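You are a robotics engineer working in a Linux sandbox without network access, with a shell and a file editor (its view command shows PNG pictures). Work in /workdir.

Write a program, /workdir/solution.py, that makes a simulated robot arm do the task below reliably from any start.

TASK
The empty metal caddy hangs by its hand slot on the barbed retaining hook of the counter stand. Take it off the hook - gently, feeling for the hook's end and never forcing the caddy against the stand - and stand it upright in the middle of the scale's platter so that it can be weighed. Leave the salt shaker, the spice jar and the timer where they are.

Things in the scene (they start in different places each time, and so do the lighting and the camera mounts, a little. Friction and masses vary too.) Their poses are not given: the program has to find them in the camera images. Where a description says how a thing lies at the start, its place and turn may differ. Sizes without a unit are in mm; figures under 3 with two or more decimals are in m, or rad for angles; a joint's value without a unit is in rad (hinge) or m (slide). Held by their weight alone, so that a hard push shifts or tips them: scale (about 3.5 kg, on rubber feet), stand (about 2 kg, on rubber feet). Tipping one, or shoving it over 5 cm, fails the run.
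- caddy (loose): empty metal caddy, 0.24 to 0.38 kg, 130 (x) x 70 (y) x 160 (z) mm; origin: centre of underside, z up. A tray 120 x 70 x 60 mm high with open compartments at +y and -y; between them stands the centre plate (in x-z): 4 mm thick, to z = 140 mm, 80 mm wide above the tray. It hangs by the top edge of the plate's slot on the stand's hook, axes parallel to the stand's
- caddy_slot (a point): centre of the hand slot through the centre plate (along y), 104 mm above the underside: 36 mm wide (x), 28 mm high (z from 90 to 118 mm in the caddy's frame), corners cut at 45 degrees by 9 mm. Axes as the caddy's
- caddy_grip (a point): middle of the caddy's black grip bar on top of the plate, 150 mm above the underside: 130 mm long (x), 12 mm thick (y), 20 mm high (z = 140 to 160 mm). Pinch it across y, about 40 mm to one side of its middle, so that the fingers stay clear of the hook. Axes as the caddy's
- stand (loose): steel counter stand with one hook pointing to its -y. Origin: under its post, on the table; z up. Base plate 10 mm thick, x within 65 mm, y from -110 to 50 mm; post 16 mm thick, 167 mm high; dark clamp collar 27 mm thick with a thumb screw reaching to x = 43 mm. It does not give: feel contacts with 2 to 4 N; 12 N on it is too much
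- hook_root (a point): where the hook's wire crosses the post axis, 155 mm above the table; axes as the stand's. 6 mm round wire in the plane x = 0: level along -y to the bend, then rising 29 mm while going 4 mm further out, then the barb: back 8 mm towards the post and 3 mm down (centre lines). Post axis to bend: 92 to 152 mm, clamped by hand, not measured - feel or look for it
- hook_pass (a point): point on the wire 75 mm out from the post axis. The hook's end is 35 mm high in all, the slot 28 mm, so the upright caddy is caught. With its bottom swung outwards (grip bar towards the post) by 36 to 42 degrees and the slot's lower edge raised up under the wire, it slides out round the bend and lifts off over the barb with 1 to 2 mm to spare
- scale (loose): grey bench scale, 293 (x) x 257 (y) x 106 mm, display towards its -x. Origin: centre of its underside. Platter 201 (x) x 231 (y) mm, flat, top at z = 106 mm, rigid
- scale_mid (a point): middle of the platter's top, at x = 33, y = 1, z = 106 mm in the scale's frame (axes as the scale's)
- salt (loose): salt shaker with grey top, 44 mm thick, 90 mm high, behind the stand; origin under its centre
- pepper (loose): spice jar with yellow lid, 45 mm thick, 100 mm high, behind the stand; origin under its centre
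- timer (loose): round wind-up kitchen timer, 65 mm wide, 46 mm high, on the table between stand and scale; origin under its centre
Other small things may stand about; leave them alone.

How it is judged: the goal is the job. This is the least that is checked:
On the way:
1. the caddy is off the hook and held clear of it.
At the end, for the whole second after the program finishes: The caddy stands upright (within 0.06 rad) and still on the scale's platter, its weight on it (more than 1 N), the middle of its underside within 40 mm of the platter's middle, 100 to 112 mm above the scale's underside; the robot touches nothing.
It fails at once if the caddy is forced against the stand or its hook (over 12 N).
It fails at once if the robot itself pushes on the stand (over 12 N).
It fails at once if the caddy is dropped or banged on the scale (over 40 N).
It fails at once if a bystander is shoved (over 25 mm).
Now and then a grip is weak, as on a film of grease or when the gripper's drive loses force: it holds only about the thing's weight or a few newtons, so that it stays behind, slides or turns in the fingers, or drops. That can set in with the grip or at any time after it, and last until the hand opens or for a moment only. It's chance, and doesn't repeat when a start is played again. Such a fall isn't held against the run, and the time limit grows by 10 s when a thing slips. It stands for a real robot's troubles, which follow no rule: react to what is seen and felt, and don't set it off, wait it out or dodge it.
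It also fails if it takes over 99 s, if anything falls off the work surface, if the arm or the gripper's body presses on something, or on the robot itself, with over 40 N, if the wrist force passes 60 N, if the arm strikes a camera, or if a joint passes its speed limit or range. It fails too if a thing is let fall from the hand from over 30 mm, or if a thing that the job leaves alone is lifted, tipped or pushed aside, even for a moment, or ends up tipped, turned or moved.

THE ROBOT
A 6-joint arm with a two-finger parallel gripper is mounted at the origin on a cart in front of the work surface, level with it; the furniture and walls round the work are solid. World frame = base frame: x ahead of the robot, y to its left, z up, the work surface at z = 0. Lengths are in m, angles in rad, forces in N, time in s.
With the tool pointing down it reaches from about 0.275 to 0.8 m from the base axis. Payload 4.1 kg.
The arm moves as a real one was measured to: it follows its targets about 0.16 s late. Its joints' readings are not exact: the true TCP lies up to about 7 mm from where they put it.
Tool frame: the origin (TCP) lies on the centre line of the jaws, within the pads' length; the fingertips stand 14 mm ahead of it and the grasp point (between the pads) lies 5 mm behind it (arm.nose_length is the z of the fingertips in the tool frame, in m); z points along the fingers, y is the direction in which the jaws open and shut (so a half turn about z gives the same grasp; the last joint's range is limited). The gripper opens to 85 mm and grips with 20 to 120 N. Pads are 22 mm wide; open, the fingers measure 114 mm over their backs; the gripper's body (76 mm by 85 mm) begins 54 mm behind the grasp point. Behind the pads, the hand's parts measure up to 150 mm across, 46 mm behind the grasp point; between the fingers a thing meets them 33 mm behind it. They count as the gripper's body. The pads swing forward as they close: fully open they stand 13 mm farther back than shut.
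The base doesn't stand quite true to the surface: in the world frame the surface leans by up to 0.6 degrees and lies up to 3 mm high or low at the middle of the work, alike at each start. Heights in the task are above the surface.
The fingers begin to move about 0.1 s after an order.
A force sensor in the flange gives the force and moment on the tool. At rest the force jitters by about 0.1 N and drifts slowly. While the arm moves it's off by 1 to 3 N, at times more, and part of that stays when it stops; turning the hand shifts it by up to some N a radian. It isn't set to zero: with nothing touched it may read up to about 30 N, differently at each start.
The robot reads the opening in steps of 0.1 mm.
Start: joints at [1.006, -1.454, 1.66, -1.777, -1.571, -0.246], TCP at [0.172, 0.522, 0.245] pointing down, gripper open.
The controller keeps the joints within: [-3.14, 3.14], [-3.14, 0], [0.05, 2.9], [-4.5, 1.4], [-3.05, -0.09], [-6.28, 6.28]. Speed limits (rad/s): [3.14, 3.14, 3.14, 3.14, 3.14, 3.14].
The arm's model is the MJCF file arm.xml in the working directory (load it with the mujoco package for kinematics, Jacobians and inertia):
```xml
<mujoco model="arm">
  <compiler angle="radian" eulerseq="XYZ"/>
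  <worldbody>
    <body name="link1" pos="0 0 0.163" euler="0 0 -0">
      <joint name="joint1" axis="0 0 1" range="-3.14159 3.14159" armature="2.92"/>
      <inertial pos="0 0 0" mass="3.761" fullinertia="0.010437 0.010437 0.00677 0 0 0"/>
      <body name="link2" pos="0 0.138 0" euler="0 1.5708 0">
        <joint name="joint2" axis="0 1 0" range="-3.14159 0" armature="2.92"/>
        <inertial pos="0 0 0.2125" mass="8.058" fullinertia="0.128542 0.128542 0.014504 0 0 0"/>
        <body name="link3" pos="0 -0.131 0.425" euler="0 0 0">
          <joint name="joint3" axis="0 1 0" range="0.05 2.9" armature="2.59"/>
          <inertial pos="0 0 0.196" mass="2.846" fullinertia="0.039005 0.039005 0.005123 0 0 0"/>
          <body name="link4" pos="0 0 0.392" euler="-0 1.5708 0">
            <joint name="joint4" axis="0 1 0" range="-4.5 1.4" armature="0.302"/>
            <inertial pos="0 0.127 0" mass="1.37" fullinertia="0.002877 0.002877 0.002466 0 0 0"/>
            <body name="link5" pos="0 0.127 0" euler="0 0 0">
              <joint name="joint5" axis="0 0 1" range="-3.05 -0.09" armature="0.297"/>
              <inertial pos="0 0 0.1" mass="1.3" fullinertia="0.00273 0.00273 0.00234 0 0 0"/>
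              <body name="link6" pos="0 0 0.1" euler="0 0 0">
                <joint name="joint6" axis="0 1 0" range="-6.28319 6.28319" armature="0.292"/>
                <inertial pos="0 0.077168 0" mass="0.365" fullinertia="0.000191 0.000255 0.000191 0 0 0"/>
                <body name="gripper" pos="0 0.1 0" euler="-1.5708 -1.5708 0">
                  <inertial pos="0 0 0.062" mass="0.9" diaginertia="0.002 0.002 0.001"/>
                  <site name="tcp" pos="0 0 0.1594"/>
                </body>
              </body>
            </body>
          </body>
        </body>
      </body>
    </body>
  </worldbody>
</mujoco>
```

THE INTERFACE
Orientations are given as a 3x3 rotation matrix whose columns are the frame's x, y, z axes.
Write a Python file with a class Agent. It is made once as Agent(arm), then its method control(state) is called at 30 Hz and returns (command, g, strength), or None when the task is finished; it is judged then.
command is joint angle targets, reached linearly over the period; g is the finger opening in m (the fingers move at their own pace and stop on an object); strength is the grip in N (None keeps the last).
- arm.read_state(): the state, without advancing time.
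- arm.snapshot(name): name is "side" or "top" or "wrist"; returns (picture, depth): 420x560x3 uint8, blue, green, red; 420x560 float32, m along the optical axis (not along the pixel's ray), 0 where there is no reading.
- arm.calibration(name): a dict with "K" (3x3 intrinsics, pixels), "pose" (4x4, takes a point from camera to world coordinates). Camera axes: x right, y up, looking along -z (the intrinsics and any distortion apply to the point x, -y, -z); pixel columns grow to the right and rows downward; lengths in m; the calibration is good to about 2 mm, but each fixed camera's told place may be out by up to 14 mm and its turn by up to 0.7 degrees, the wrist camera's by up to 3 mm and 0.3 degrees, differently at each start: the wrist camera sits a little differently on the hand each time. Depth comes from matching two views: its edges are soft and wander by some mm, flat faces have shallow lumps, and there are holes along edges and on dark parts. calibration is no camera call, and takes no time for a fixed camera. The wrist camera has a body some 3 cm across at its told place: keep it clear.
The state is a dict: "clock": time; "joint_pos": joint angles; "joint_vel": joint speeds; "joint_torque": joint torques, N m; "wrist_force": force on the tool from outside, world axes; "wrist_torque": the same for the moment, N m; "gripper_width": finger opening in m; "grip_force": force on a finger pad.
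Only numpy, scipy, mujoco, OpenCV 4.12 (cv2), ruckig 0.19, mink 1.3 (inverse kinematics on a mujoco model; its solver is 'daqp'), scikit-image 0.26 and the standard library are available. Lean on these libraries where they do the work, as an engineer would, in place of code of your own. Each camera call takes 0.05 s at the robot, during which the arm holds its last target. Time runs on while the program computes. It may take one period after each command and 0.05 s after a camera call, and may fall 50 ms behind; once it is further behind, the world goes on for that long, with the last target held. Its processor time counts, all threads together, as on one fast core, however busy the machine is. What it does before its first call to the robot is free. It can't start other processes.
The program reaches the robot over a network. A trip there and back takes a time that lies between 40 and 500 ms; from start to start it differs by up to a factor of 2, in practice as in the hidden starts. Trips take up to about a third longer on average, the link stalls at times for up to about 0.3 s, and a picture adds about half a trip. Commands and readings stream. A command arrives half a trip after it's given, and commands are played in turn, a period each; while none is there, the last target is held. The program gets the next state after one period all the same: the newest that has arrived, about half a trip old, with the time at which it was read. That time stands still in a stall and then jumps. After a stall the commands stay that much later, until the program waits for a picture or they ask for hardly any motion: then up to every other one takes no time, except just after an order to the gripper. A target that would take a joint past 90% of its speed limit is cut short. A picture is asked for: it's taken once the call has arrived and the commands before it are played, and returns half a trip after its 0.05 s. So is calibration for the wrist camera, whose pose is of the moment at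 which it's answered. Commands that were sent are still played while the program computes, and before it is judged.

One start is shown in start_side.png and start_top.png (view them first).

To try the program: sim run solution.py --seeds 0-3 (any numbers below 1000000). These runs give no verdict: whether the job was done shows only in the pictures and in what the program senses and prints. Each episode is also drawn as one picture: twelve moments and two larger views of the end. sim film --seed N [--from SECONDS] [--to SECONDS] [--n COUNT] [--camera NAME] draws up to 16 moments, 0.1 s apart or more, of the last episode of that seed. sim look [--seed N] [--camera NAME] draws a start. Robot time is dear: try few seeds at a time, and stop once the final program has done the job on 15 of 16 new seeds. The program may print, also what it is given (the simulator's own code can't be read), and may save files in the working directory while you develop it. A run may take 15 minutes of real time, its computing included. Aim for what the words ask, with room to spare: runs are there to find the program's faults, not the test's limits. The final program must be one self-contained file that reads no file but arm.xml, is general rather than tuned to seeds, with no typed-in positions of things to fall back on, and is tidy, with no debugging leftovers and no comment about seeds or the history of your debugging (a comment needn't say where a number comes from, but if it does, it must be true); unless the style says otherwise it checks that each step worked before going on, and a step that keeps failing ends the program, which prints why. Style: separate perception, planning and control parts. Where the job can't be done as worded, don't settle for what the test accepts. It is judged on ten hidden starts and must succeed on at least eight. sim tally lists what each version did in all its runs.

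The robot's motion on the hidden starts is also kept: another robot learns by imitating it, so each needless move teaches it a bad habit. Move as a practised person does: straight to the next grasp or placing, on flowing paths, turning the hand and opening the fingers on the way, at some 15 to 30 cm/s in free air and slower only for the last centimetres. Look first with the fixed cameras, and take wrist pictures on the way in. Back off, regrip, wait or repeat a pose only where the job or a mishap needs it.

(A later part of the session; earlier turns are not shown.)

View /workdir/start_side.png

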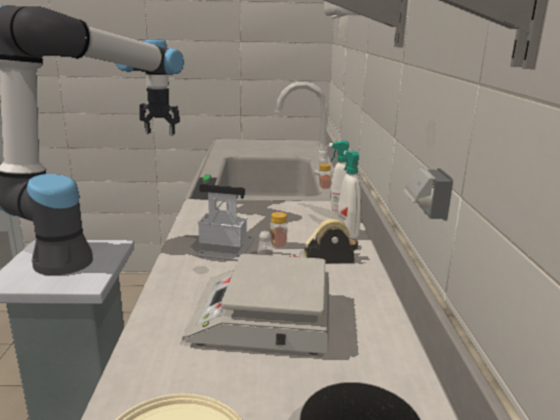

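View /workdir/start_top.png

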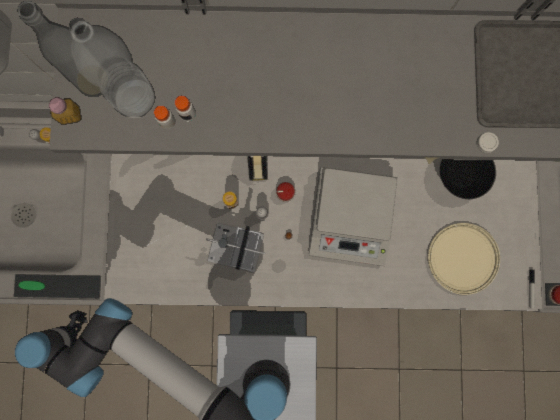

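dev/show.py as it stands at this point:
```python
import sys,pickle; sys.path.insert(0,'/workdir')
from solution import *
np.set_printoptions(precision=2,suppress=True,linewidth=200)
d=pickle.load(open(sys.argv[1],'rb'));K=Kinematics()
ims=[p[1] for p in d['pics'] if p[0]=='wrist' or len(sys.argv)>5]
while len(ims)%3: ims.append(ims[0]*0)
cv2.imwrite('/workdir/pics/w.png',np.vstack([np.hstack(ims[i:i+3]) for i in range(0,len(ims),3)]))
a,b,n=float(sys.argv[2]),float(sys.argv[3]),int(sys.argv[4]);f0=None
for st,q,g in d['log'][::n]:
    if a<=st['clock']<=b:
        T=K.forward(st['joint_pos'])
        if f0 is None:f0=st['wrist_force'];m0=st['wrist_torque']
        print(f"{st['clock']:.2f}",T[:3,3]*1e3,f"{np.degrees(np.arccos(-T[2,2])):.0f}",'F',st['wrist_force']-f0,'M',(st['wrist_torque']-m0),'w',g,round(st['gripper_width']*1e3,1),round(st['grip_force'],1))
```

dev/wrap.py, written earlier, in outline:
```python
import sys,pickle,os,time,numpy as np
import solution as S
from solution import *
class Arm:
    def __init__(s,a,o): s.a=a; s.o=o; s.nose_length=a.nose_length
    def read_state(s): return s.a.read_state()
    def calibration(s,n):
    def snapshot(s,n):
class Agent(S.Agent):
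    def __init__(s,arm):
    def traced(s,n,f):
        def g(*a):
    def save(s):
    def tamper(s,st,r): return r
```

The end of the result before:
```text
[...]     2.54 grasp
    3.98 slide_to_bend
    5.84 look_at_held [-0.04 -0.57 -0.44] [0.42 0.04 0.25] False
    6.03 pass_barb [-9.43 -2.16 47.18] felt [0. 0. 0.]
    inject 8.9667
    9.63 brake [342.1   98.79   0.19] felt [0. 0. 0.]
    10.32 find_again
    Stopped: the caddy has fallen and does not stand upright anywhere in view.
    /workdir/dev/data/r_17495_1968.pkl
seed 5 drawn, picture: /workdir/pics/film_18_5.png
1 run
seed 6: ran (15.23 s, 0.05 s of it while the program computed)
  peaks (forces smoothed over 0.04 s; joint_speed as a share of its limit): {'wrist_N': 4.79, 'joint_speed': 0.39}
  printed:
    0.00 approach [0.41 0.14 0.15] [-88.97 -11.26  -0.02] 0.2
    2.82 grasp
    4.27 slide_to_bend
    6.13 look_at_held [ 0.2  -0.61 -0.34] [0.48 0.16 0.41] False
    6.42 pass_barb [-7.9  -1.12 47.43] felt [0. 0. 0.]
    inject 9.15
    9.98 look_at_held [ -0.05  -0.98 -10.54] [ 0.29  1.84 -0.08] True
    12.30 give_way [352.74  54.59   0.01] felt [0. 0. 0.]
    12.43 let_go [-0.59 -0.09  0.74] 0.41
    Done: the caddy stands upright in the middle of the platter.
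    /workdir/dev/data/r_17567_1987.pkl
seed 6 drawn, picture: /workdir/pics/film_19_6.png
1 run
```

```bash
cd /workdir; sim film --seed 5 --from 8.9 --to 10.4 --n 12 --camera side; cd dev; python show.py data/r_17495_1968.pkl 8.9 10.5 2; sim tally | tail -6
```

View /workdir/pics/film_18_5.png

```text
picture: /workdir/pics/part_0_5.png
8.90 [354.92  38.4  311.49] 14 F [0. 0. 0.] M [0. 0. 0.] w 0.0 11.1 60.1
8.97 [357.63  20.63 311.6 ] 12 F [-0.26 -0.29  0.23] M [-0.11  0.02 -0.02] w 0.014 11.1 60.0
9.03 [360.66   2.19 311.08] 10 F [-0.85 -0.33 -0.32] M [-0.15  0.05 -0.05] w 0.014 11.1 60.0
9.10 [363.87 -16.79 309.84] 8 F [-3.05 -0.87  0.27] M [-0.26  0.09 -0.03] w 0.014 11.1 60.0
9.17 [367.31 -36.26 308.18] 7 F [-1.32 -0.49  1.65] M [-0.4   0.12 -0.07] w 0.014 11.6 26.4
9.23 [370.99 -56.14 306.41] 5 F [-1.29 -1.13  3.7 ] M [-0.55 -0.01 -0.05] w 0.014 13.9 0.0
9.30 [374.62 -76.22 304.29] 4 F [-0.89 -1.46  3.87] M [-0.6   0.03 -0.07] w 0.014 14.0 0.0
9.37 [378.23 -96.37 302.05] 3 F [-0.93 -0.65  3.53] M [-0.72  0.01 -0.07] w 0.0 14.0 0.0
9.43 [ 381.76 -116.46  299.91] 2 F [-1.79 -0.56  2.56] M [-0.67  0.04 -0.07] w 0.0 14.0 0.0
9.50 [ 385.13 -136.32  298.06] 1 F [-0.59 -2.48  2.71] M [-0.74 -0.   -0.1 ] w 0.0 14.0 0.0
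9.57 [ 388.27 -155.75  296.68] 1 F [-0.54 -1.95  3.51] M [-0.75  0.01 -0.11] w 0.0 13.4 0.0
9.63 [ 391.17 -174.63  295.79] 1 F [-0.15 -1.09  4.05] M [-0.68 -0.   -0.14] w 0.0 4.4 0.0
9.70 [ 393.91 -192.94  295.11] 1 F [-0.04 -0.84  4.22] M [-0.71  0.03 -0.1 ] w 0.0 0.1 0.0
9.77 [ 396.52 -210.69  294.44] 0 F [ 0.09 -3.1   4.64] M [-0.73  0.04 -0.09] w 0.0 0.0 0.0
9.83 [ 398.88 -227.38  293.65] 0 F [-1.28 -2.57  4.84] M [-0.82  0.03 -0.09] w 0.0 0.0 0.0
9.90 [ 400.62 -241.24  292.78] 0 F [-0.6  -1.57  3.65] M [-0.89  0.   -0.11] w 0.0 0.0 0.0
9.97 [ 401.66 -250.8   292.05] 0 F [-0.8  -2.8   2.74] M [-0.91  0.01 -0.08] w 0.0 0.0 0.0
10.03 [ 402.16 -255.91  291.65] 0 F [-0.71 -2.45  3.57] M [-0.83  0.01 -0.11] w 0.0 0.0 0.0
10.10 [ 402.39 -258.24  291.58] 0 F [-0.47 -1.3   3.34] M [-0.76 -0.01 -0.12] w 0.0 0.0 0.0
version 5, dev/wrap.py: 6 runs, on seeds 12-17; peak wrist force 5 N, highest fall 1 mm, largest shift of a thing to be left alone 0 mm
version 6, dev/i1.py: 1 runs, on seeds 3; peak wrist force 4 N, highest fall 0 mm, largest shift of a thing to be left alone 0 mm
version 7, dev/i2.py: 1 runs, on seeds 4; peak wrist force 4 N, highest fall 1 mm, largest shift of a thing to be left alone 0 mm
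version 8, dev/i3.py: 1 runs, on seeds 5; peak wrist force 5 N, highest fall 102 mm, largest shift of a thing to be left alone 85 mm
version 9, dev/i4.py: 1 runs, on seeds 6; peak wrist force 5 N, highest fall 0 mm, largest shift of a thing to be left alone 0 mm
The program as it stands hasn't run.
```

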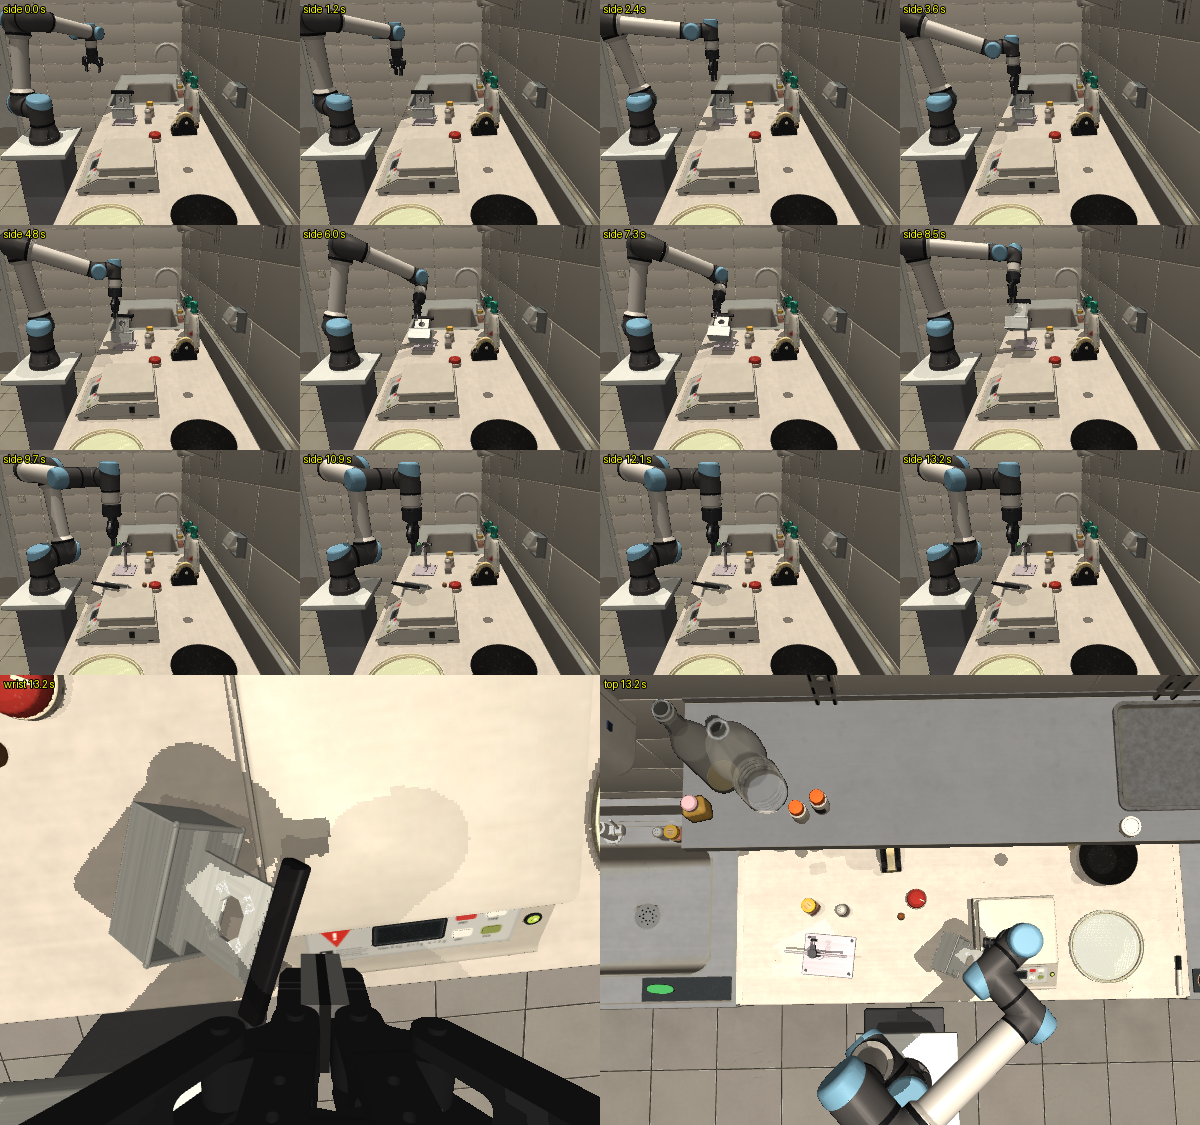

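```bash
cd /workdir; mk(){ cat > dev/$1.py <<E
import sys; sys.path.insert(0,'/workdir/dev')
import wrap
class Agent(wrap.Agent):
    n=0
    def tamper(s,st,r):
        if s.n==0 and s.phase=='$2' and st['clock']>s.t0+$3: s.n=1; print('inject',st['clock'])
        if s.n and r[1]>0: s.n=9999
        if 0<s.n<=$4: s.n+=1; return r[0],$5,r[2]
        return r
E
}
mk i5 pass_barb 0.9 999 0.0119; mk i6 set_down 0.3 10 0.014; mk i7 pass_barb 2.6 999 0.0118
cat > dev/i8.py <<'E'
import sys; sys.path.insert(0,'/workdir/dev')
import wrap, solution as S
f=S.fit_hook
def g(v,guess):
    T=f(v,guess); return None if T is None else T@S.pose((0,-.005,0))
S.fit_hook=g
Agent=wrap.Agent
E
sim run dev/i5.py --seeds 7-7; sim run dev/i6.py --seeds 18-18; sim run dev/i7.py --seeds 19-19; sim run dev/i8.py --seeds 20-20
```

```text
seed 7: ran (27.47 s, 0.05 s of it while the program computed)
  peaks (forces smoothed over 0.04 s; joint_speed as a share of its limit): {'wrist_N': 4.65, 'joint_speed': 0.27}
  printed:
    0.00 approach [0.53 0.21 0.15] [-41.02 -11.33  -0.12] 0.3
    2.97 grasp
    4.40 slide_to_bend
    6.26 look_at_held [ 0.29  1.13 -0.24] [0.05 0.12 0.17] False
    6.49 pass_barb [-10.5   -1.57  47.75] felt [0. 0. 0.]
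    inject 7.4
    7.62 give_way [-1.57  9.85 47.99] felt [0. 0. 0.]
    7.76 look_at_held [ 0.27  1.39 -0.33] [0.79 0.27 0.34] False
    8.22 hang_back [-2.21  9.56 47.25] felt [0. 0. 0.]
    10.68 find_again
    11.79 approach [0.52 0.2  0.15] [-23.9  -11.29   0.13] 0.5
    13.00 grasp
    14.46 slide_to_bend
    16.32 look_at_held [-0.3   0.82 -0.34] [0.24 1.85 0.16] False
    16.58 pass_barb [-10.6   -1.47  47.53] felt [0. 0. 0.]
    17.29 give_way [-4.75  1.27 47.97] felt [0. 0. 0.]
    17.43 look_at_held [-0.19  0.94 -0.36] [0.2  1.95 0.21] False
    17.92 pass_barb [-5.13  1.06 48.01] felt [0. 0. 0.]
    22.18 look_at_held [-0.13  0.58 -0.43] [-0.03  1.97  0.04] False
    24.38 give_way [523.2   55.27   0.03] felt [0. 0. 0.]
    24.52 let_go [-0.51 -0.06  0.48] 0.33
    Done: the caddy stands upright in the middle of the platter.
    /workdir/dev/data/r_17726_2065.pkl
seed 7 drawn, picture: /workdir/pics/film_20_7.png
1 run
seed 18: ran (20.61 s, 0.11 s of it while the program computed)
  peaks (forces smoothed over 0.04 s; joint_speed as a share of its limit): {'wrist_N': 32.8, 'joint_speed': 0.28}
  printed:
    0.00 approach [0.5  0.21 0.15] [-87.58 -11.09  -0.37] 0.6
    3.08 grasp
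    4.60 slide_to_bend
    4.87 brake [-87.59 -11.    -0.36] felt [0. 0. 0.]
    5.03 look_at_held [-2.22 -0.83 -3.86] [-0.02  3.66 -0.32] True
    5.50 slide_to_bend
    7.40 look_at_held [-2.19 -0.68 -3.88] [ 0.2   3.65 -0.22] False
    7.76 pass_barb [-9.09 -0.56 47.73] felt [0. 0. 0.]
    12.02 look_at_held [-2.23 -0.91 -3.92] [ 0.08  3.71 -0.34] False
    inject 12.55
    12.78 brake [372.33  89.24   0.11] felt [0. 0. 0.]
    14.18 find_again
    Stopped: the caddy has fallen and does not stand upright anywhere in view.
    /workdir/dev/data/r_17824_2084.pkl
seed 18 drawn, picture: /workdir/pics/film_21_18.png
1 run
seed 19: ran (16.17 s, 0.11 s of it while the program computed)
  peaks (forces smoothed over 0.04 s; joint_speed as a share of its limit): {'wrist_N': 4.56, 'joint_speed': 0.32}
  printed:
    0.00 approach [0.51 0.25 0.15] [-49.75 -11.13  -0.37] 0.5
    2.68 grasp
    4.14 slide_to_bend
    4.41 brake [-49.71 -10.99  -0.34] felt [0. 0. 0.]
    4.58 look_at_held [-1.16  1.07 -3.31] [-0.02  2.44 -0.23] False
    4.97 slide_to_bend
    6.79 look_at_held [-1.1   1.43 -3.25] [ 0.13  2.4  -0.01] False
    6.99 pass_barb [-11.45  -0.16  47.57] felt [0. 0. 0.]
    inject 9.6
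    11.07 look_at_held [-1.23  0.85 -3.11] [ 0.15  2.39 -0.23] False
    13.23 give_way [371.75  53.94  -0.22] felt [0. 0. 0.]
    13.37 let_go [ 0.24 -0.16 -1.29] 0.56
    Done: the caddy stands upright in the middle of the platter.
    /workdir/dev/data/r_17894_2106.pkl
seed 19 drawn, picture: /workdir/pics/film_22_19.png
1 run
seed 20: ran (17.89 s)
  peaks (forces smoothed over 0.04 s; joint_speed as a share of its limit): {'wrist_N': 4.91, 'joint_speed': 0.35}
  printed:
    0.00 approach [0.46 0.1  0.15] [-53.47 -11.33  -0.03] 1.2
    2.88 grasp
    4.28 slide_to_bend
    6.14 look_at_held [ 0.12  0.15 -0.2 ] [0.27 0.22 0.33] False
    6.30 pass_barb [-9.84 -1.6  47.43] felt [0. 0. 0.]
    7.63 give_way [-1.73 15.05 47.95] felt [ 0.14  0.72 -0.95]
    7.77 look_at_held [ 0.3   0.33 -0.13] [0.31 0.15 0.31] False
    8.12 slide_to_bend
    9.29 look_at_held [ 0.03  0.22 -0.18] [0.29 0.15 0.32] False
    9.47 pass_barb [-9.61  0.46 48.  ] felt [ 0.14  0.72 -0.95]
    13.04 look_at_held [-0.   -0.18 -0.33] [0.06 0.12 0.19] False
    14.97 give_way [337.42  55.86  -0.01] felt [ 0.14  0.72 -0.95]
    15.11 let_go [-0.83  0.15  1.38] 0.36
    Done: the caddy stands upright in the middle of the platter.
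    /workdir/dev/data/r_17958_2128.pkl
seed 20 drawn, picture: /workdir/pics/film_23_20.png
1 run
```

```bash
cd /workdir/dev; python show.py data/r_17726_2065.pkl 14.4 15.3 1;echo;  python show.py data/r_17726_2065.pkl 16.9 17.6 1; echo; python show.py data/r_17894_2106.pkl 4.1 4.7 1; echo; python show.py data/r_17824_2084.pkl 4.5 5.3 1; echo; python show.py data/r_17824_2084.pkl 12.5 15.5 2
```

View /workdir/pics/film_21_18.png

```text
14.43 [481.32 204.81 186.48] 1 F [0. 0. 0.] M [0. 0. 0.] w 0.0 15.5 0.0
14.46 [481.32 204.79 186.47] 1 F [-0.42 -1.94  0.35] M [-0.41  0.05  0.14] w 0.0 11.1 60.9
14.49 [481.37 204.8  186.51] 1 F [-0.32 -0.41  0.66] M [-0.11 -0.07  0.  ] w 0.0 11.1 60.9
14.53 [481.38 204.78 186.52] 1 F [-0.   -0.15  0.64] M [-0.09 -0.08 -0.01] w 0.0 11.1 60.9
14.56 [481.38 204.78 186.52] 1 F [ 0.07 -0.26  0.53] M [-0.08 -0.07 -0.01] w 0.0 11.1 60.9
14.60 [481.39 204.78 186.52] 1 F [-0.32 -0.25  0.74] M [-0.08 -0.07 -0.  ] w 0.0 11.1 60.9
14.62 [481.38 204.78 186.51] 1 F [ 0.05 -0.28  0.83] M [-0.08 -0.08 -0.02] w 0.0 11.1 60.9
14.67 [481.38 204.78 186.51] 1 F [-0.13 -0.15  0.63] M [-0.08 -0.08 -0.01] w 0.0 11.1 60.9
14.69 [481.39 204.78 186.52] 1 F [-0.13 -0.54  0.46] M [-0.07 -0.08  0.  ] w 0.0 11.1 60.9
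14.72 [481.38 204.8  186.55] 1 F [-0.08 -0.26  0.54] M [-0.07 -0.08  0.  ] w 0.0 11.1 60.9
14.77 [481.35 204.82 186.62] 1 F [ 0.23 -0.19 -0.42] M [-0.01 -0.09  0.02] w 0.0 11.1 60.9
14.79 [481.37 204.82 186.72] 1 F [-0.06  0.1  -1.13] M [ 0.05 -0.08  0.02] w 0.0 11.1 60.8
14.82 [481.39 204.81 186.96] 1 F [ 0.23 -0.33 -2.12] M [0.03 0.03 0.02] w 0.0 11.1 60.6
14.87 [481.43 204.8  187.44] 1 F [-0.14 -0.23 -2.88] M [0.02 0.16 0.01] w 0.0 11.1 60.5
14.90 [481.58 204.81 188.09] 1 F [ 0.45  0.13 -3.15] M [0.01 0.12 0.01] w 0.0 11.1 60.5
14.93 [481.82 204.83 189.01] 1 F [ 0.41  0.47 -2.83] M [0.04 0.11 0.  ] w 0.0 11.1 60.5
14.96 [482.04 204.86 189.79] 1 F [ 1.13 -0.46 -3.83] M [0.04 0.08 0.01] w 0.0 11.1 60.5
14.99 [482.35 204.92 190.88] 1 F [-0.41  0.05 -3.27] M [0.06 0.07 0.02] w 0.0 11.1 60.5
15.03 [482.67 205.05 192.1 ] 2 F [ 0.2   0.36 -3.12] M [0.08 0.05 0.02] w 0.0 11.1 60.5
15.06 [482.82 205.17 192.69] 2 F [ 0.82  0.66 -3.11] M [0.1  0.05 0.01] w 0.0 11.1 60.5
15.10 [483.   205.43 193.63] 3 F [ 0.89  0.63 -2.52] M [0.12 0.04 0.02] w 0.0 11.1 60.4
15.12 [483.09 205.62 194.12] 3 F [ 1.05  0.49 -3.4 ] M [0.13 0.06 0.03] w 0.0 11.1 60.4
15.16 [483.19 205.92 194.7 ] 4 F [ 1.03  0.86 -3.3 ] M [0.19 0.04 0.02] w 0.0 11.1 60.4
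15.19 [483.28 206.25 195.19] 5 F [ 0.68  0.79 -3.23] M [0.22 0.04 0.02] w 0.0 11.1 60.3
15.22 [483.35 206.52 195.51] 5 F [ 0.93  0.32 -3.46] M [0.25 0.03 0.03] w 0.0 11.1 60.3
15.22 [483.35 206.52 195.51] 5 F [ 0.93  0.32 -3.46] M [0.25 0.03 0.03] w 0.0 11.1 60.3
15.30 [483.58 207.55 196.27] 8 F [ 1.34 -0.01 -2.23] M [ 0.36 -0.01  0.04] w 0.0 11.1 60.3

16.92 [486.49 219.85 184.91] 48 F [0. 0. 0.] M [0. 0. 0.] w 0.0 11.1 60.5
16.95 [486.43 219.67 184.91] 48 F [0.15 0.16 0.3 ] M [-0.01  0.   -0.01] w 0.0 11.1 60.5
16.99 [486.25 219.3  184.85] 48 F [ 0.46 -0.48  0.23] M [-0.    0.    0.01] w 0.0 11.1 60.5
17.02 [486.15 219.03 184.87] 48 F [ 0.52 -0.61  0.48] M [ 0.01  0.   -0.01] w 0.0 11.1 60.5
17.06 [485.91 218.46 184.9 ] 48 F [ 0.89 -0.06 -0.21] M [0.02 0.01 0.  ] w 0.0 11.1 60.5
17.09 [485.67 217.89 184.95] 48 F [ 0.97 -0.2   0.18] M [0.02 0.02 0.01] w 0.0 11.1 60.5
17.12 [485.46 217.43 185.01] 48 F [ 0.28 -0.06 -0.28] M [0.02 0.03 0.01] w 0.0 11.1 60.5
17.15 [485.15 216.77 185.14] 48 F [ 0.09 -0.68  0.29] M [ 0.03  0.06 -0.01] w 0.0 11.1 60.5
17.19 [484.77 215.91 185.4 ] 48 F [0.47 0.02 0.53] M [ 0.03  0.05 -0.01] w 0.0 11.1 60.5
17.23 [484.49 215.25 185.69] 48 F [0.34 0.6  0.82] M [ 0.03  0.06 -0.01] w 0.0 11.1 60.5
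17.25 [484.31 214.74 185.97] 48 F [ 0.81 -0.01  0.7 ] M [ 0.01  0.07 -0.  ] w 0.0 11.1 60.5
17.29 [484.05 214.   186.52] 48 F [ 1.01 -0.3   1.1 ] M [ 0.02  0.09 -0.02] w 0.0 11.1 60.5
17.32 [483.92 213.51 187.08] 48 F [ 0.59 -0.1   0.6 ] M [ 0.    0.09 -0.02] w 0.0 11.1 60.5
17.35 [483.81 213.15 187.5 ] 48 F [0.22 0.17 0.57] M [ 0.01  0.09 -0.01] w 0.0 11.1 60.5
17.38 [483.67 212.73 188.1 ] 48 F [ 0.17 -0.03  0.23] M [ 0.03  0.08 -0.03] w 0.0 11.1 60.5
17.43 [483.55 212.27 188.93] 48 F [ 0.35 -0.29  0.3 ] M [ 0.02  0.09 -0.02] w 0.0 11.1 60.5
17.45 [483.51 212.04 189.44] 48 F [ 0.48 -0.43  0.1 ] M [-0.    0.11 -0.02] w 0.0 11.1 60.5
17.49 [483.49 211.85 190.03] 48 F [ 0.7  -0.61  0.09] M [-0.12  0.1  -0.01] w 0.0 11.1 60.5
17.52 [483.5  211.96 190.05] 48 F [ 0.38 -0.4   0.15] M [-0.11  0.11 -0.01] w 0.0 11.1 60.5
17.55 [483.58 212.26 189.69] 48 F [0.94 0.28 0.4 ] M [-0.07  0.07  0.  ] w 0.0 11.1 60.5
17.59 [483.68 212.72 188.83] 48 F [0.52 0.31 0.73] M [ 0.02  0.08 -0.01] w 0.0 11.1 60.5

4.11 [475.85 274.09 186.68] 0 F [0. 0. 0.] M [0. 0. 0.] w 0.0 15.5 0.0
4.14 [475.84 274.08 186.66] 0 F [-1.2  -1.72  1.31] M [-0.4   0.26 -0.07] w 0.0 11.1 60.4
4.17 [475.89 274.07 186.69] 0 F [-0.17  0.11  1.65] M [-0.08 -0.04  0.01] w 0.0 11.0 60.8
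4.21 [475.91 274.08 186.71] 0 F [-0.13 -0.08  1.06] M [-0.05 -0.06 -0.02] w 0.0 11.0 60.8
4.24 [475.91 274.08 186.71] 0 F [-0.04 -0.1   1.1 ] M [-0.06 -0.07 -0.01] w 0.0 11.0 60.8
4.28 [475.92 274.08 186.71] 0 F [ 0.01 -0.41  1.32] M [-0.05 -0.07  0.01] w 0.0 11.0 60.8
4.30 [475.92 274.08 186.71] 0 F [-0.13 -0.05  1.19] M [-0.05 -0.06 -0.  ] w 0.0 11.0 60.8
4.34 [475.9  274.08 186.71] 0 F [-0.79 -0.15  0.92] M [-0.1   0.05 -0.02] w 0.0 11.0 60.7
4.38 [475.86 274.08 186.71] 0 F [-0.04 -0.22  1.04] M [-0.07 -0.03 -0.01] w 0.0 11.0 60.7
4.41 [475.82 274.11 186.76] 0 F [ 0.08 -0.25  0.28] M [-0.05 -0.02  0.01] w 0.0 11.5 29.7
4.44 [475.82 274.1  186.88] 0 F [ 0.19  0.15 -0.2 ] M [-0.05 -0.12  0.01] w 0.0 11.8 14.9
4.47 [475.82 274.1  187.06] 0 F [-0.02  0.49 -0.14] M [-0.02 -0.13  0.02] w 0.0 11.9 12.0
4.51 [475.82 274.13 187.61] 0 F [ 0.57  0.39 -0.93] M [-0.02 -0.15  0.  ] w 0.0 11.9 10.7
4.54 [475.82 274.18 188.26] 0 F [ 0.2   0.35 -0.65] M [-0.02 -0.15  0.01] w 0.0 11.9 10.5
4.58 [475.85 274.25 189.11] 0 F [ 0.62 -0.09 -0.79] M [-0.02 -0.16  0.02] w 0.0 11.9 10.4
4.61 [475.88 274.34 190.07] 1 F [-0.1   0.41 -3.05] M [ 0.15  0.12 -0.  ] w 0.0 11.0 63.7
4.64 [475.81 274.44 190.9 ] 1 F [ 0.82 -0.05 -2.77] M [ 0.07  0.04 -0.01] w 0.0 11.0 63.7
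4.67 [475.81 274.5  191.53] 1 F [ 1.24 -0.3  -2.99] M [ 0.1   0.03 -0.02] w 0.0 11.0 63.7

4.50 [463.21 228.9  188.34] 1 F [0. 0. 0.] M [0. 0. 0.] w 0.0 25.5 0.0
4.53 [463.21 228.9  188.31] 1 F [-0.41 -0.41 -0.51] M [ 0.02 -0.    0.01] w 0.0 20.5 0.0
4.57 [463.21 228.9  188.3 ] 1 F [-0.27  0.03 -0.5 ] M [ 0.01 -0.01  0.02] w 0.0 15.5 0.0
4.60 [463.23 228.95 188.3 ] 1 F [1.32 3.8  1.  ] M [ 0.93 -0.4  -0.07] w 0.0 11.0 57.9
4.63 [463.26 228.88 188.35] 1 F [-0.19 -0.54  0.62] M [-0.22  0.03 -0.03] w 0.0 11.0 60.8
4.67 [463.27 228.89 188.36] 1 F [0.02 0.48 0.63] M [-0.   -0.05 -0.  ] w 0.0 11.0 60.8
4.70 [463.28 228.9  188.36] 1 F [0.3  0.15 0.57] M [-0.02 -0.06  0.  ] w 0.0 11.0 60.8
4.73 [463.28 228.91 188.36] 1 F [0.06 0.03 0.24] M [-0.01 -0.06  0.  ] w 0.0 11.0 60.8
4.77 [463.27 228.9  188.36] 1 F [0.07 0.13 0.32] M [-0.02 -0.06  0.  ] w 0.0 11.0 60.8
4.80 [463.27 228.93 188.36] 1 F [-0.14  0.2   0.13] M [-0.04 -0.01  0.  ] w 0.0 11.0 60.7
4.83 [463.26 228.91 188.35] 1 F [0.07 0.21 0.07] M [-0.   -0.05 -0.  ] w 0.0 11.0 60.7
4.87 [463.23 228.91 188.36] 1 F [ 0.09 -0.01 -0.54] M [-0.   -0.07  0.  ] w 0.0 11.4 31.4
4.89 [463.19 228.92 188.37] 1 F [ 0.92  0.29 -0.97] M [ 0.04 -0.11  0.01] w 0.0 11.5 24.7
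4.93 [463.18 228.9  188.52] 1 F [ 0.37  0.25 -1.36] M [ 0.02 -0.08  0.01] w 0.0 11.6 21.6
4.97 [463.18 228.86 188.79] 1 F [ 0.51 -0.21 -1.59] M [ 0.01 -0.09  0.01] w 0.0 11.6 21.2
5.00 [463.18 228.82 189.23] 0 F [ 0.64 -0.13 -2.26] M [-0.01 -0.1  -0.  ] w 0.0 11.6 21.0
5.03 [463.19 228.77 189.87] 0 F [ 0.19 -0.29 -2.72] M [ 0.   -0.12  0.01] w 0.0 11.6 20.9
5.07 [463.23 228.71 190.71] 0 F [ 0.   -0.57 -2.43] M [-0.   -0.12  0.02] w 0.0 11.6 20.8
5.10 [463.29 228.65 191.66] 1 F [-0.28 -0.46 -1.99] M [-0.   -0.12  0.03] w 0.0 11.6 20.7
5.13 [463.34 228.62 192.61] 1 F [-1.18 -0.24 -2.75] M [0.14 0.23 0.01] w 0.0 10.9 63.8
5.17 [463.3  228.57 193.4 ] 1 F [-0.08 -0.93 -2.63] M [ 0.04 -0.04  0.01] w 0.0 10.9 63.8
5.20 [463.32 228.53 194.12] 1 F [ 0.3  -0.98 -3.02] M [0.1  0.07 0.01] w 0.0 10.9 63.8
5.23 [463.34 228.5  194.72] 1 F [ 0.95 -0.9  -3.33] M [ 0.07 -0.   -0.01] w 0.0 10.9 63.8
5.27 [463.36 228.48 195.15] 1 F [ 0.84 -1.01 -2.91] M [ 0.09  0.03 -0.02] w 0.0 10.9 63.8

12.55 [ 587.9  -319.17  290.75] 4 F [0. 0. 0.] M [0. 0. 0.] w 0.014 10.9 64.0
12.62 [ 587.91 -319.18  290.76] 4 F [-0.16  0.16 -0.02] M [ 0.01 -0.    0.  ] w 0.014 10.9 64.0
12.68 [ 587.91 -319.18  290.76] 4 F [-0.53 -0.08  0.24] M [ 0.    0.01 -0.  ] w 0.014 10.9 64.0
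12.75 [ 587.92 -319.18  290.75] 4 F [-0.4   0.11  0.28] M [0.02 0.   0.01] w 0.014 10.9 64.0
12.82 [ 587.95 -319.22  290.67] 4 F [-0.43  0.02  3.25] M [-0.05 -0.15 -0.01] w 0.014 13.7 0.0
12.88 [ 587.98 -319.25  290.18] 4 F [ 0.58 -0.85  3.04] M [-0.03 -0.12 -0.02] w 0.0 14.0 0.0
12.95 [ 587.86 -319.21  288.5 ] 4 F [ 0.17 -0.08  3.95] M [-0.04 -0.13 -0.02] w 0.0 14.0 0.0
13.02 [ 587.71 -319.15  285.94] 4 F [-0.54 -0.85  3.23] M [-0.03 -0.11 -0.01] w 0.0 14.0 0.0
13.08 [ 587.6  -319.25  283.72] 4 F [-3.77  1.54 22.08] M [ 0.31  0.72 -0.03] w 0.0 14.0 9.2
13.15 [ 587.64 -319.74  283.53] 4 F [-3.57 -4.72 26.64] M [-1.43  0.55 -0.09] w 0.0 9.4 11.9
13.22 [ 587.68 -320.08  283.35] 4 F [-4.12 -4.83 31.16] M [-1.46  0.59 -0.13] w 0.0 0.8 21.4
13.28 [ 587.71 -320.1   283.33] 4 F [-3.56 -4.22 32.39] M [-1.21  0.34 -0.09] w 0.0 0.0 14.7
13.35 [ 587.71 -320.11  283.31] 4 F [-3.85 -4.21 33.05] M [-1.18  0.38 -0.07] w 0.0 0.0 15.0
13.42 [ 587.71 -320.11  283.31] 4 F [-4.35 -4.15 33.22] M [-1.17  0.39 -0.06] w 0.0 0.0 15.2
13.48 [ 587.7  -320.11  283.31] 4 F [-3.99 -3.99 33.35] M [-1.17  0.4  -0.08] w 0.0 0.0 15.2
13.55 [ 587.71 -320.12  283.31] 4 F [-4.05 -4.23 33.52] M [-1.16  0.41 -0.08] w 0.0 0.0 15.2
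13.62 [ 587.71 -320.11  283.31] 4 F [-3.72 -4.33 33.55] M [-1.17  0.42 -0.08] w 0.0 0.0 15.2
13.68 [ 587.71 -320.11  283.3 ] 4 F [-4.16 -3.9  33.44] M [-1.17  0.41 -0.07] w 0.0 0.0 15.3
13.75 [ 587.71 -320.11  283.3 ] 4 F [-4.01 -4.08 33.48] M [-1.16  0.41 -0.07] w 0.0 0.0 15.3
13.82 [ 587.71 -320.11  283.3 ] 4 F [-4.02 -4.05 33.3 ] M [-1.17  0.42 -0.09] w 0.0 0.0 15.3
13.88 [ 587.71 -320.11  283.3 ] 4 F [-4.12 -3.88 33.48] M [-1.17  0.41 -0.08] w 0.0 0.0 15.3
13.95 [ 587.71 -320.11  283.3 ] 4 F [-4.23 -4.03 33.44] M [-1.18  0.4  -0.08] w 0.04 0.0 15.3
14.25 [ 587.71 -320.11  283.31] 4 F [-3.92 -3.93 33.4 ] M [-1.16  0.4  -0.07] w 0.04 0.0 15.3
14.32 [ 587.7  -320.11  283.31] 4 F [-4.04 -4.34 33.59] M [-1.15  0.41 -0.08] w 0.04 0.0 15.3
14.38 [ 587.7  -320.11  283.31] 4 F [-3.97 -3.9  33.41] M [-1.17  0.42 -0.07] w 0.04 0.0 15.3
14.45 [ 587.99 -319.53  283.31] 4 F [ 0.16  5.57 34.56] M [ 1.2  -0.67  0.1 ] w 0.04 5.8 15.9
14.52 [ 588.25 -319.08  283.37] 4 F [ 0.78  5.26 33.69] M [ 1.07 -0.76  0.13] w 0.04 15.8 15.3
14.57 [ 588.22 -319.    283.14] 4 F [ 0.98  4.23 28.81] M [ 0.72 -0.76  0.13] w 0.04 24.5 12.9
14.65 [ 588.03 -318.98  282.44] 4 F [ 0.78  3.15 21.12] M [ 0.35 -0.59  0.1 ] w 0.04 35.8 9.0
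14.72 [ 587.89 -319.05  281.9 ] 4 F [ 0.5   2.34 21.83] M [ 0.27 -0.51  0.11] w 0.04 39.9 9.6
14.78 [ 587.9  -319.05  281.9 ] 4 F [ 0.48  2.41 21.95] M [ 0.31 -0.48  0.09] w 0.04 40.0 9.6
14.85 [ 587.9  -319.05  281.89] 4 F [ 0.75  2.72 21.48] M [ 0.3  -0.48  0.12] w 0.04 40.0 9.6
14.92 [ 587.9  -319.04  281.89] 4 F [ 0.76  2.38 21.82] M [ 0.28 -0.47  0.1 ] w 0.04 40.0 9.6
14.98 [ 587.9  -319.04  281.89] 4 F [ 0.69  2.52 21.83] M [ 0.31 -0.47  0.08] w 0.04 40.0 9.6
15.05 [ 587.9  -319.05  281.89] 4 F [ 0.46  2.43 21.82] M [ 0.3  -0.46  0.09] w 0.04 40.0 9.6
15.12 [ 587.9  -319.05  281.89] 4 F [ 0.6   2.74 22.04] M [ 0.29 -0.48  0.09] w 0.04 40.0 9.6
15.18 [ 587.9  -319.05  281.89] 4 F [ 0.61  2.63 21.76] M [ 0.32 -0.48  0.11] w 0.04 40.0 9.6
```

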